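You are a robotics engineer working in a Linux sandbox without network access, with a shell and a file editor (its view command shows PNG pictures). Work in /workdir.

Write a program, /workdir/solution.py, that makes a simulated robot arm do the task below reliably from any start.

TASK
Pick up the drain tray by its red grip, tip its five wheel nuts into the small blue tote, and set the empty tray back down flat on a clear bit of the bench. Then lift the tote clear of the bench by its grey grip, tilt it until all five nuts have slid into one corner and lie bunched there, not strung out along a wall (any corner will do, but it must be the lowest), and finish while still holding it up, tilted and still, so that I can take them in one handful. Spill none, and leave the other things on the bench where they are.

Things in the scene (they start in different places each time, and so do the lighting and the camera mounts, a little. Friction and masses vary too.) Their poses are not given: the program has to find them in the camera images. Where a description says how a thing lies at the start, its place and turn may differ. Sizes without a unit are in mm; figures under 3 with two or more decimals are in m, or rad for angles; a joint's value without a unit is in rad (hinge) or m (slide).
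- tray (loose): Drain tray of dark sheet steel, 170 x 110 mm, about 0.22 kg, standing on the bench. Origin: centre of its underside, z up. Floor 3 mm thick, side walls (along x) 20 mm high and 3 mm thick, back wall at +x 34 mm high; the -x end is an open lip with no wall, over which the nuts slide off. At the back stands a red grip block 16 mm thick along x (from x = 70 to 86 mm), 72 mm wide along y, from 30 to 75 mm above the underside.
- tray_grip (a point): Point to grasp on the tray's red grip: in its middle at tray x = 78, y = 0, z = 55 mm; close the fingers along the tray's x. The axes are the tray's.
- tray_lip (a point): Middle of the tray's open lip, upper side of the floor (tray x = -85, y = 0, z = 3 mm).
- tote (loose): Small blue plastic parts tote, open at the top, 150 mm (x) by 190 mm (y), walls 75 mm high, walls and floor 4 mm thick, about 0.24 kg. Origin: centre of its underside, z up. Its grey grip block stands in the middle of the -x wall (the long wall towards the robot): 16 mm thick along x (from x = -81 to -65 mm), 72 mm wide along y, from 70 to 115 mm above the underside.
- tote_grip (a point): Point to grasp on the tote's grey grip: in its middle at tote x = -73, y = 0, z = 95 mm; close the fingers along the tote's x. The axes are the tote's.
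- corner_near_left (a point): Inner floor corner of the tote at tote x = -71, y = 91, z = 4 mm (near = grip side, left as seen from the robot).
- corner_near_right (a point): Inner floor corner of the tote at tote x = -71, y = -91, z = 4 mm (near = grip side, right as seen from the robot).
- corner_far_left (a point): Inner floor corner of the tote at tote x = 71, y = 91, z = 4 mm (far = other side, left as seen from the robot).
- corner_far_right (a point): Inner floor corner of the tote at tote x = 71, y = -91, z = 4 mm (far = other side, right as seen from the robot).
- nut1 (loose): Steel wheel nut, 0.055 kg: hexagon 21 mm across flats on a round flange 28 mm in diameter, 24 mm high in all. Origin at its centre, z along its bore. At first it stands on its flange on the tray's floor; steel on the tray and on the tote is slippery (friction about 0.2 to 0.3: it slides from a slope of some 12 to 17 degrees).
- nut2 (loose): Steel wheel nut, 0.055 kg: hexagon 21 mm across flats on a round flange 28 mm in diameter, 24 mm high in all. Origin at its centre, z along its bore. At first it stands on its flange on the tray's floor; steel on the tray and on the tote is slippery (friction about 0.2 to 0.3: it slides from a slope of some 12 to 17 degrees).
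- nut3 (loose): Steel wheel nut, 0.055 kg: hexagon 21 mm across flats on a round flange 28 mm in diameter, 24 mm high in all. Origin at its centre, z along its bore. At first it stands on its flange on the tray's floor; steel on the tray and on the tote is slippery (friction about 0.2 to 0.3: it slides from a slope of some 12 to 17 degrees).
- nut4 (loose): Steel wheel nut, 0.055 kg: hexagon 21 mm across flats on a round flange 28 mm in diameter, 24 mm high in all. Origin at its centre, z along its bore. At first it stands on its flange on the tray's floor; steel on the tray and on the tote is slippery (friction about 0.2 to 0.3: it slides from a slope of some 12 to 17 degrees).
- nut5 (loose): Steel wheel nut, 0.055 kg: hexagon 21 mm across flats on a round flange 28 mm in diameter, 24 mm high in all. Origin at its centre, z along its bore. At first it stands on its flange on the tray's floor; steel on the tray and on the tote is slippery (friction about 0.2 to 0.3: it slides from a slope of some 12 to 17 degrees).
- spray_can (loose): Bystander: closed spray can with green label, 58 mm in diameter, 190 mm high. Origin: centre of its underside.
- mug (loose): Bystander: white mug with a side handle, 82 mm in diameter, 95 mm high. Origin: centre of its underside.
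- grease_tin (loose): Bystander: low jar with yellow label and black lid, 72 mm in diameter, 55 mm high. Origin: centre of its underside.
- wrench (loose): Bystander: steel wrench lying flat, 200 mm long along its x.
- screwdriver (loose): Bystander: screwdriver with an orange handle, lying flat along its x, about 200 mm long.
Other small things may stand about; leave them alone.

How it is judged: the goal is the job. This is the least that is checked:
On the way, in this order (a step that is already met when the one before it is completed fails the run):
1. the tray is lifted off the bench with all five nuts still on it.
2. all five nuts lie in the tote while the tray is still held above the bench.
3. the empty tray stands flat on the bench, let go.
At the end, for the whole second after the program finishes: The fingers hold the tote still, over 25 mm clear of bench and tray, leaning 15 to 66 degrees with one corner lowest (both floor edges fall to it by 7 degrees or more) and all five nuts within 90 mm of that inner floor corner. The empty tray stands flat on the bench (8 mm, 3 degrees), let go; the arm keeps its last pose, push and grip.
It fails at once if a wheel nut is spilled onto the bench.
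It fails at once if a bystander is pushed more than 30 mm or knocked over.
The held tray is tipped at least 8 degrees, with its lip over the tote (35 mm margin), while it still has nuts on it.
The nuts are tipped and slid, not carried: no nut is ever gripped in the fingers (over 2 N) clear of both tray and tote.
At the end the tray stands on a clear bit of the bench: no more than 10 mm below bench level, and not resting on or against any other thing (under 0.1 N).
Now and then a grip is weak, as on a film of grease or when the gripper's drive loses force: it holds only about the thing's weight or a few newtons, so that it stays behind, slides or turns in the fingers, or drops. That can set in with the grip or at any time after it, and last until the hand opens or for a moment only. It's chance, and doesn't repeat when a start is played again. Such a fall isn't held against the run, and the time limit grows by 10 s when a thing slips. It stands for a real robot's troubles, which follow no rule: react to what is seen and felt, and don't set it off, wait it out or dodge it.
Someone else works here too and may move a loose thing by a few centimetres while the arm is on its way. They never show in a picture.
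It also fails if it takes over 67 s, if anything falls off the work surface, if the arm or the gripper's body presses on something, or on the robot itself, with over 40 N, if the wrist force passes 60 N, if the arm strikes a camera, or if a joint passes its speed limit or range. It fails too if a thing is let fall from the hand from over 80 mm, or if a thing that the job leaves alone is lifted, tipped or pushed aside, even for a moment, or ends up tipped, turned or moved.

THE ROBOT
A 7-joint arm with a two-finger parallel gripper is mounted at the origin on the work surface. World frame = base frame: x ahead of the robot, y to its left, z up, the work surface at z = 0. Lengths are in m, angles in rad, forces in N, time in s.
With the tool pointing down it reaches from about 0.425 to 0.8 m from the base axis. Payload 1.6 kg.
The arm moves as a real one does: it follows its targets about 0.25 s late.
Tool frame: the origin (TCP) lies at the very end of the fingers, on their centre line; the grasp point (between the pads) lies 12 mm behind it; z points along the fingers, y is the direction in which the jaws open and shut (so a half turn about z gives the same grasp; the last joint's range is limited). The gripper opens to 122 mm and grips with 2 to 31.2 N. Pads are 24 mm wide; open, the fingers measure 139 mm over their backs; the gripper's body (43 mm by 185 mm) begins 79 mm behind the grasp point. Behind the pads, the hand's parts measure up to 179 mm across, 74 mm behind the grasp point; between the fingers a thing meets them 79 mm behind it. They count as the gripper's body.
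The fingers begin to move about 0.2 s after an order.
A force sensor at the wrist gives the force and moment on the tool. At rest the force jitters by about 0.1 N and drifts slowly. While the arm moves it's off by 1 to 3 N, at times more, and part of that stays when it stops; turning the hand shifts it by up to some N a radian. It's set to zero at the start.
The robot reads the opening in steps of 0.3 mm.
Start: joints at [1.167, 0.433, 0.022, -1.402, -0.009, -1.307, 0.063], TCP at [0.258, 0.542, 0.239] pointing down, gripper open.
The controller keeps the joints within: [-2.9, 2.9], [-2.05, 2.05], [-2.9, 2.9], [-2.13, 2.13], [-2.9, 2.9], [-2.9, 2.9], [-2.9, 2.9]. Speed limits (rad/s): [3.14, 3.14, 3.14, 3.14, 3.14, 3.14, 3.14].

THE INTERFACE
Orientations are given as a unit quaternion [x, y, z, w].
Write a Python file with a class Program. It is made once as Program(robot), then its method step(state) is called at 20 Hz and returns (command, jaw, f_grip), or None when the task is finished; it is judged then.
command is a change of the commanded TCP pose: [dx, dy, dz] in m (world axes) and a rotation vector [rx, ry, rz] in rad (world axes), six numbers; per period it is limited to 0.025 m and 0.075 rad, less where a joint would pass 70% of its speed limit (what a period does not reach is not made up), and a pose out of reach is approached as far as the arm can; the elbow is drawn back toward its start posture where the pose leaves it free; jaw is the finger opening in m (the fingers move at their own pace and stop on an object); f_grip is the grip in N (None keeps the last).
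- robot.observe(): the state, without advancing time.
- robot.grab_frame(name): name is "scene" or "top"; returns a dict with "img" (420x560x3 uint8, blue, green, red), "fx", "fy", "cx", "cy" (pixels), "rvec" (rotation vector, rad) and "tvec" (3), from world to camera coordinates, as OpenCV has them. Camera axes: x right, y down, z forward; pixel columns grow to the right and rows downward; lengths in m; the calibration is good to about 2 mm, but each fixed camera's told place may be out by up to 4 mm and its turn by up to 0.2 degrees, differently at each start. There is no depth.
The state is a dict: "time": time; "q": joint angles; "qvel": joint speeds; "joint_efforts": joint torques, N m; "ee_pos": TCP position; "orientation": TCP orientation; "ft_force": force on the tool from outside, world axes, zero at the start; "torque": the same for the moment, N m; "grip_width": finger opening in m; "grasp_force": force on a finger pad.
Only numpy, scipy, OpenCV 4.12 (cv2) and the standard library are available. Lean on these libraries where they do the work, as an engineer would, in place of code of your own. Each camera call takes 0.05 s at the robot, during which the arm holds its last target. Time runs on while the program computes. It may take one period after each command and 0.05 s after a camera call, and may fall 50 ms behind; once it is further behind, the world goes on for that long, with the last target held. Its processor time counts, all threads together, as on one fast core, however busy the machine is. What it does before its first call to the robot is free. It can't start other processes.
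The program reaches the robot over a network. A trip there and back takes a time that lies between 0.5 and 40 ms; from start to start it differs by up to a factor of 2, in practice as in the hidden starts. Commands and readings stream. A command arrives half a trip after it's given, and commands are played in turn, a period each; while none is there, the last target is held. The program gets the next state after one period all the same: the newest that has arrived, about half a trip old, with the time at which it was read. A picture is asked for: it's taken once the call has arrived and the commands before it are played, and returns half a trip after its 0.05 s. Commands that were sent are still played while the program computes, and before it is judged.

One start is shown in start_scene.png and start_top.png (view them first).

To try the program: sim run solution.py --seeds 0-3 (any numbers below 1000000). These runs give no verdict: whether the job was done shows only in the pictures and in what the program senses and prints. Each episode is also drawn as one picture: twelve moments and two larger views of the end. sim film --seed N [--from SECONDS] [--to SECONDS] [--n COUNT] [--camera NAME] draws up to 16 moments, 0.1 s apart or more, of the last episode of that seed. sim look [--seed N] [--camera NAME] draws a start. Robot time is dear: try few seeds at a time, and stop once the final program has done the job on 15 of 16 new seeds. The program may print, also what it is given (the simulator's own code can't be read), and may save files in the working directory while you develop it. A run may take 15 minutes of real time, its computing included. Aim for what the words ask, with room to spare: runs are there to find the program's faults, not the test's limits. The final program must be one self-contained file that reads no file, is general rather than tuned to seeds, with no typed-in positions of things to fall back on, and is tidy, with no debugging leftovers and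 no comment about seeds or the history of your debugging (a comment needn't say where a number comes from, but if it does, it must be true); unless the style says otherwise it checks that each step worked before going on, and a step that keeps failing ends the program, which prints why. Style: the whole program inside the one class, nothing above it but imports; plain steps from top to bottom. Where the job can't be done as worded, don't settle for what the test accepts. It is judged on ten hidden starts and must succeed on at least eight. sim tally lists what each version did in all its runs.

View /workdir/start_scene.png

View /workdir/start_top.png

```bash
cd /workdir; ls -la; sim --help; sim run --help; sim look --help; sim film --help; nproc; python3 -c "import cv2,scipy,numpy;print(cv2.__version__,scipy.__version__,numpy.__version__)"
```

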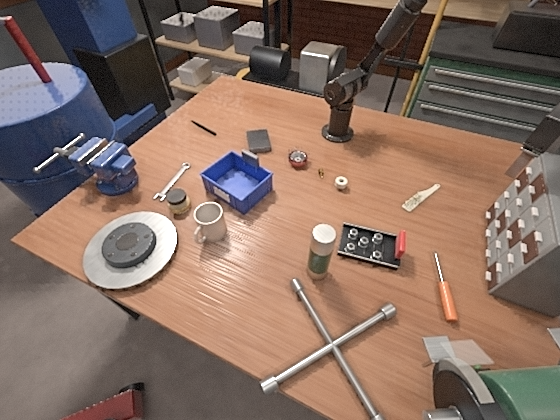

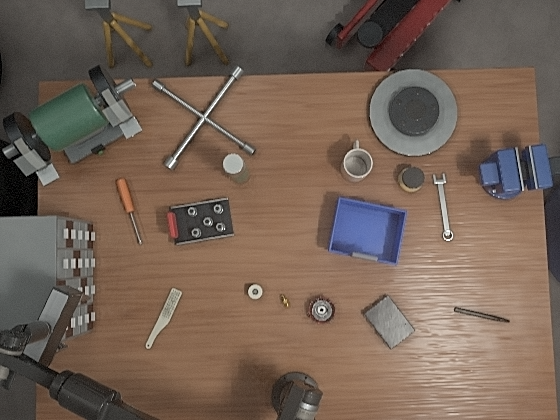

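```text
total 752
drwxr-xr-x  3 agent agent   4096 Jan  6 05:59 .
drwxr-xr-x 23 root  root    4096 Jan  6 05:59 ..
drwxr-xr-x  2 agent agent   4096 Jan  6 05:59 pics
-rw-r--r--  1 agent agent 396896 Jan  1  1970 start_scene.png
-rw-r--r--  1 agent agent 358042 Jan  1  1970 start_top.png
usage: sim [-h] {run,look,film,tally} ...

positional arguments:
  {run,look,film,tally}

options:
  -h, --help            show this help message and exit
usage: sim run [-h] [--seeds SEEDS] [--film] program

positional arguments:
  program

options:
  -h, --help     show this help message and exit
  --seeds SEEDS
  --film
usage: sim look [-h] [--seed SEED] [--camera CAMERA]

options:
  -h, --help       show this help message and exit
  --seed SEED
  --camera CAMERA
usage: sim film [-h] [--seed SEED] [--from START] [--to STOP] [--n N]
                [--camera CAMERA]

options:
  -h, --help       show this help message and exit
  --seed SEED
  --from START
  --to STOP
  --n N
  --camera CAMERA
4
4.12.0 1.16.1 2.3.5
```

```bash
cd /workdir; for s in 0 1 2 3; do sim look --seed $s --camera top; done; ls -la . pics
cat > grab.py <<'E'
import numpy as np, pickle, time, os
class Program:
    def __init__(s, robot):
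        s.r=robot
        st=robot.observe()
        d={'st':st}
        for n in('scene','top'):
            d[n]=robot.grab_frame(n)
        d['top2']=robot.grab_frame('top')
        print(st); print({k:v for k,v in d['top'].items() if k!='img'}); print({k:v for k,v in d['scene'].items() if k!='img'})
        os.makedirs('data',exist_ok=True)
        pickle.dump(d,open('data/s%02d.pkl'%len(os.listdir('data')),'wb'))
    def step(s,st): return None
E
time sim run grab.py --seeds 0-1; ls data pics
```

```text
picture: /workdir/pics/look_1.png
picture: /workdir/pics/look_2.png
picture: /workdir/pics/look_3.png
picture: /workdir/pics/look_4.png
.:
total 752
drwxr-xr-x  3 agent agent   4096 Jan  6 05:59 .
drwxr-xr-x 23 root  root    4096 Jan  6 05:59 ..
drwxr-xr-x  2 agent agent   4096 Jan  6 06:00 pics
-rw-r--r--  1 agent agent 396896 Jan  1  1970 start_scene.png
-rw-r--r--  1 agent agent 358042 Jan  1  1970 start_top.png

pics:
total 1440
drwxr-xr-x 2 agent agent   4096 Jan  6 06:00 .
drwxr-xr-x 3 agent agent   4096 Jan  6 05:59 ..
-rw-r--r-- 1 agent agent 366158 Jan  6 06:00 look_1.png
-rw-r--r-- 1 agent agent 359310 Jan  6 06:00 look_2.png
-rw-r--r-- 1 agent agent 367639 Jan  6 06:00 look_3.png
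-rw-r--r-- 1 agent agent 365211 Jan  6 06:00 look_4.png
seed 0: ran (1.45 s)
  peaks (forces smoothed over 0.04 s; joint_speed as a share of its limit): {'wrist_N': 1.04, 'joint_speed': 0.01}
  printed:
    {'time': 0.0, 'q': array([ 1.1660028 ,  0.44248778,  0.02583885, -1.4027236 , -0.00366398,
           -1.30391339,  0.06462695]), 'qvel': array([-1.95694403e-04, -2.86568800e-03,  5.21870321e-05,  6.25208598e-03,
            5.30841232e-03, -1.98942378e-02, -2.17556633e-03]), 'joint_efforts': array([-1.94672237e-01, -1.75163006e+01, -1.03466761e+00,  1.01911011e+01,
           -3.80687926e-01, -9.55569943e-03,  2.78551760e-02]), 'ee_pos': array([0.25523606, 0.54399364, 0.23211621]), 'orientation': array([ 0.84571336,  0.53361133, -0.00520479, -0.00087969]), 'ft_force': array([0., 0., 0.]), 'torque': array([-0.00234119, -0.00151437, -0.00352152]), 'grasp_force': 0.0, 'grip_width': 0.12206}
    {'fx': 546.3945481810957, 'fy': 546.3945481810957, 'cx': 288.5408752725813, 'cy': 211.04677013575534, 'rvec': array([ 2.19005889, -2.16280973,  0.09468338]), 'tvec': array([-0.00432751,  0.54806893,  1.57092325])}
    {'fx': 278.6794125402861, 'fy': 278.6794125402861, 'cx': 281.0205922566823, 'cy': 206.89884593987568, 'rvec': array([ 1.45410957,  2.23264995, -0.77502489]), 'tvec': array([ 0.21722402, -0.336822  ,  1.21043461])}
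seed 1: ran (1.46 s)
  peaks (forces smoothed over 0.04 s; joint_speed as a share of its limit): {'wrist_N': 1.04, 'joint_speed': 0.01}
  printed:
    {'time': 0.0, 'q': array([ 1.16600852,  0.44249303,  0.02583087, -1.4027293 , -0.00366236,
           -1.30389826,  0.06461564]), 'qvel': array([ 2.90250803e-05, -2.29498097e-03,  2.98408915e-03,  7.58151543e-03,
            5.50131304e-03, -2.10607073e-02, -1.73529990e-03]), 'joint_efforts': array([-1.90607498e-01, -1.74860551e+01, -1.02012749e+00,  1.02271050e+01,
           -3.53745602e-01,  2.06069853e-03,  2.73816126e-02]), 'ee_pos': array([0.25523702, 0.54399528, 0.23211106]), 'orientation': array([ 0.84571088,  0.53361528, -0.00520261, -0.00088023]), 'ft_force': array([0., 0., 0.]), 'torque': array([ 0.00347507, -0.00795081,  0.00235233]), 'grasp_force': 0.0, 'grip_width': 0.12206}
    {'fx': 546.3945481810957, 'fy': 546.3945481810957, 'cx': 288.5408752725813, 'cy': 211.04677013575534, 'rvec': array([ 2.20062191, -2.16765606,  0.11896381]), 'tvec': array([-0.01604852,  0.55261818,  1.55288847])}
    {'fx': 278.6794125402861, 'fy': 278.6794125402861, 'cx': 281.0205922566823, 'cy': 206.89884593987568, 'rvec': array([ 1.43351799,  2.30147627, -0.77256405]), 'tvec': array([ 0.25252795, -0.36278954,  1.1869292 ])}
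2 run
data:
s00.pkl
s01.pkl

pics:
look_1.png
look_2.png
look_3.png
look_4.png

real	0m4.477s
user	0m0.021s
sys	0m0.017s
```

```bash
cd /workdir; sim run grab.py --seeds 2-11 >/dev/null; python3 -c "
import pickle,cv2,numpy as np
D=[pickle.load(open('data/s%02d.pkl'%i,'rb')) for i in range(12)]
for n in('top','scene'):
  for k in range(2):
    cv2.imwrite('m_%s%d.png'%(n,k),np.vstack([np.hstack([D[k*6+r*3+c][n]['img'] for c in range(3)]) for r in range(2)]))
for d in D[:4]:
  for n in('top','scene'):
    R=cv2.Rodrigues(d[n]['rvec'])[0];print(n,-R.T@d[n]['tvec'])
"; sim tally
```

View /workdir/m_top0.png

View /workdir/m_top1.png

View /workdir/m_scene0.png

```text
top [0.41067685 0.02084059 1.59625098]
scene [1.00334778 0.22700439 0.73888415]
top [4.08843739e-01 9.19586684e-04 1.61277528e+00]
scene [1.02006217 0.20684052 0.73653068]
top [ 0.43637856 -0.01179788  1.62762603]
scene [1.00975201 0.23159143 0.73249045]
top [ 0.4067425  -0.00686162  1.5952626 ]
scene [0.99322416 0.23146709 0.73303963]
version 1, grab.py: 12 runs, on seeds 0-11; peak wrist force 1 N, highest fall 0 mm, largest shift of a thing to be left alone 0 mm
The program as it stands hasn't run.
```

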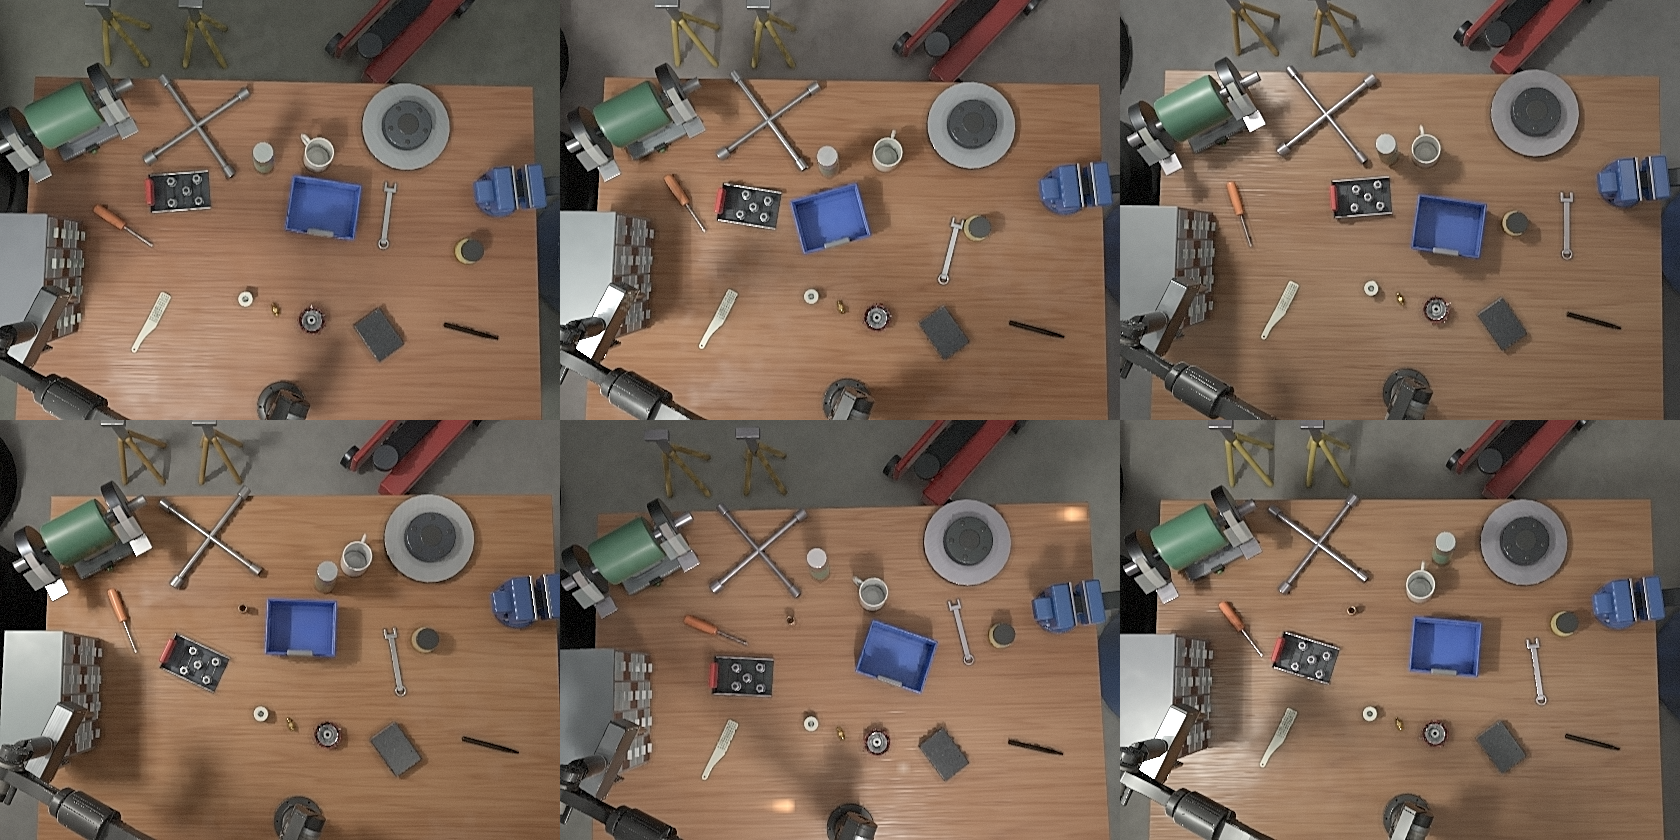

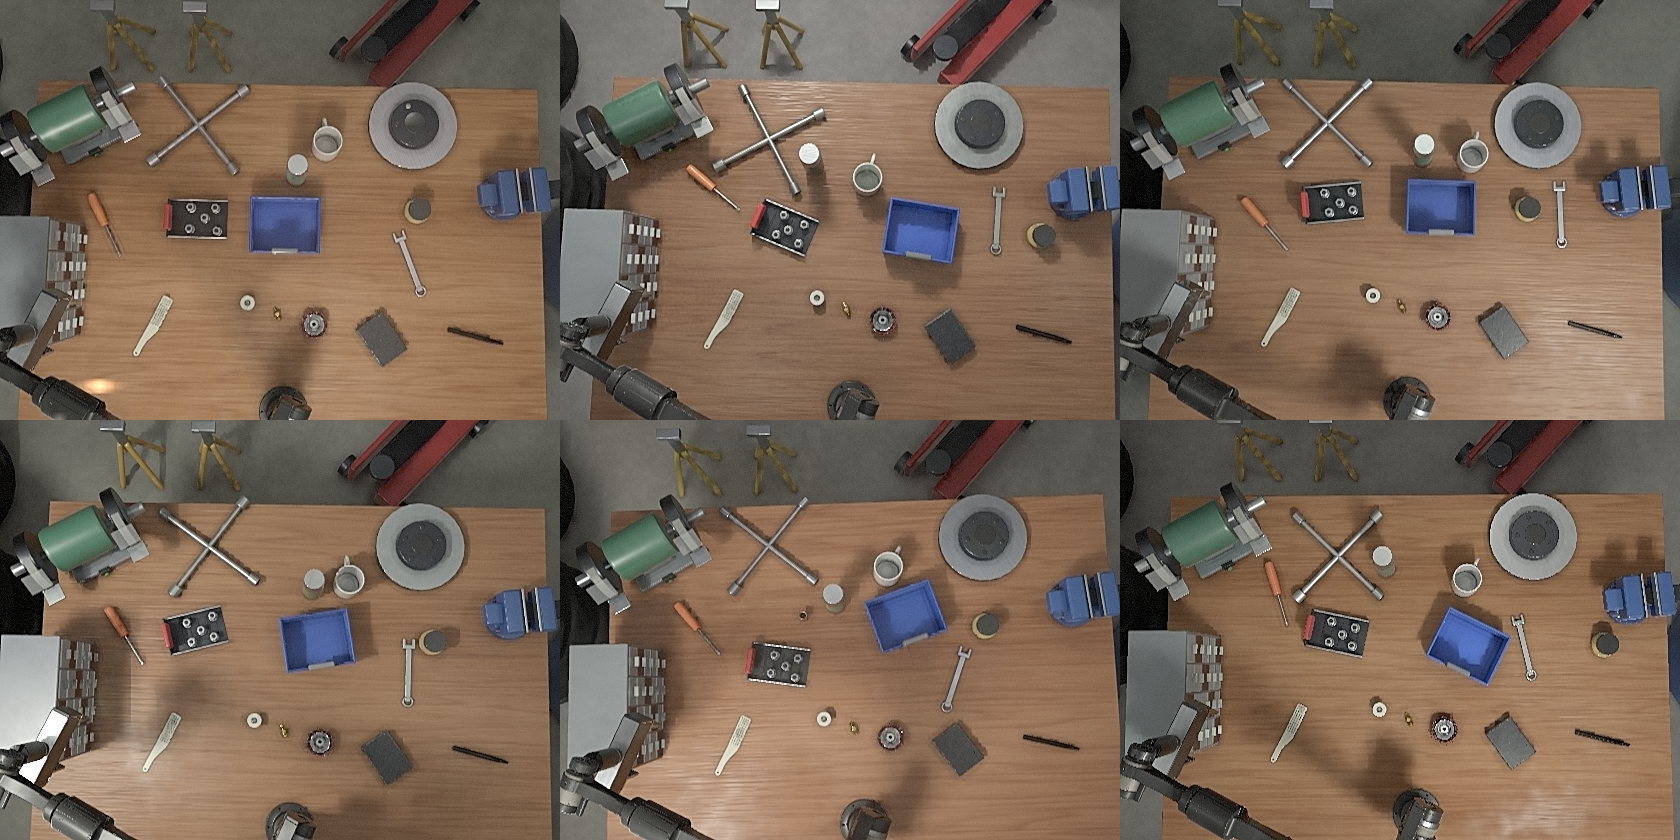

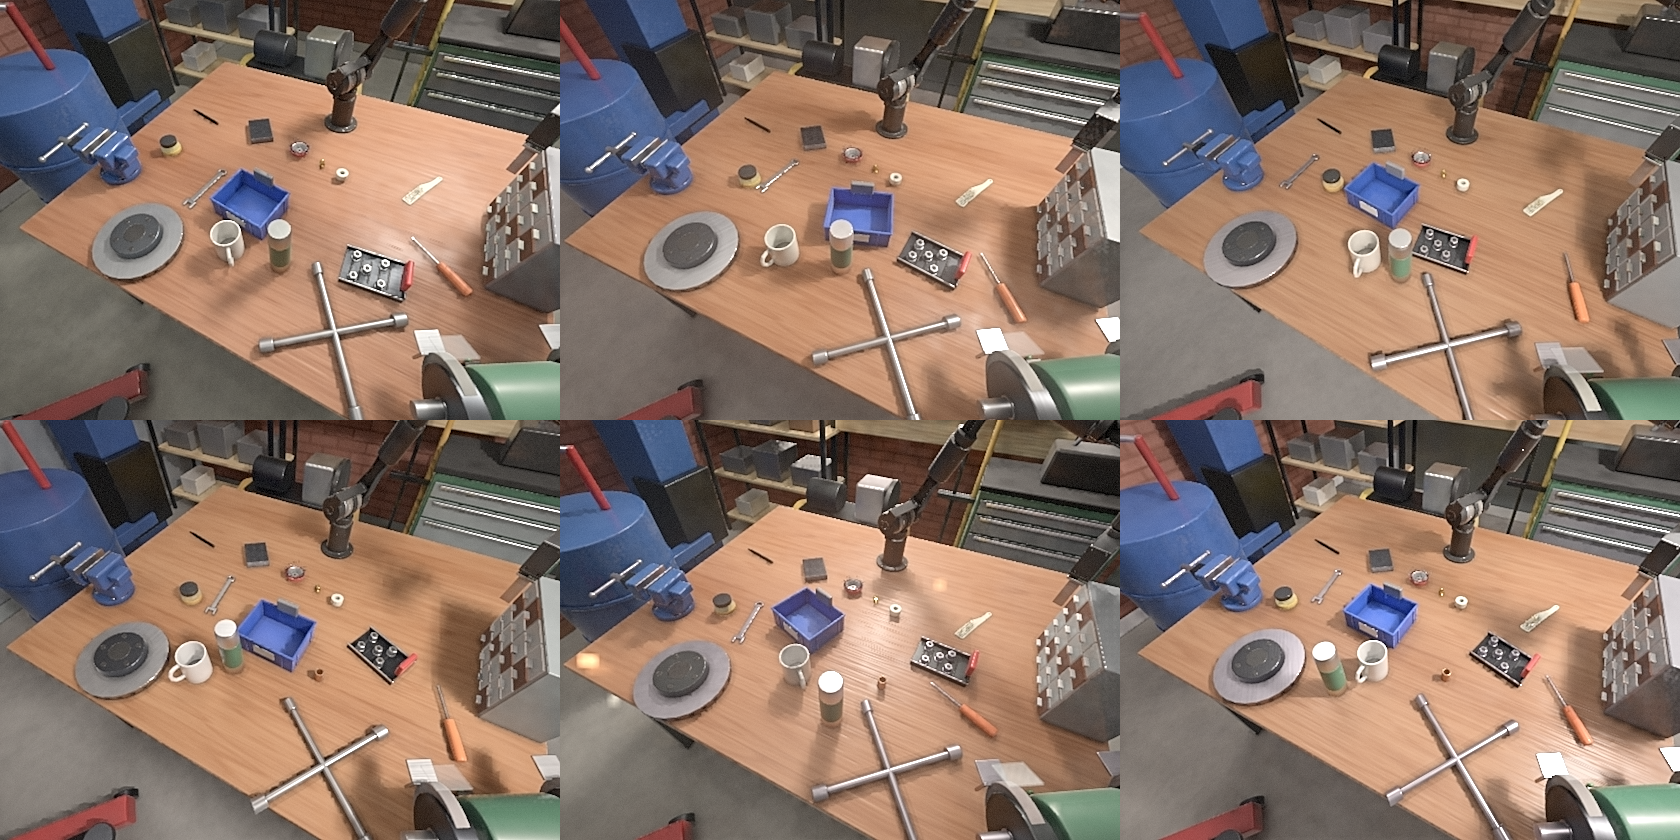

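```bash
cd /workdir; cat > util.py <<'E'
import pickle,cv2,numpy as np
def load(i): return pickle.load(open('data/s%02d.pkl'%i,'rb'))
def proj(f,P):
    R=cv2.Rodrigues(np.array(f['rvec']))[0]; c=np.asarray(P,float)@R.T+f['tvec']
    return np.stack([f['fx']*c[...,0]/c[...,2]+f['cx'],f['fy']*c[...,1]/c[...,2]+f['cy']],-1)
E
python3 -c "
from util import *
rows=[]
for i in (1,6,10):
  d=load(i)
  a=cv2.resize(d['top']['img'][120:280,130:400],None,fx=3.5,fy=3.5,interpolation=cv2.INTER_CUBIC)
  b=cv2.resize(d['scene']['img'][150:310,180:450],None,fx=3.5,fy=3.5,interpolation=cv2.INTER_CUBIC)
  rows.append(np.hstack([a,b]))
cv2.imwrite('z.png',np.vstack(rows))
d=load(0);print(np.std(d['top']['img'].astype(float)-d['top2']['img']))
"
```

View /workdir/z.png

```text
3.705541827682819
```

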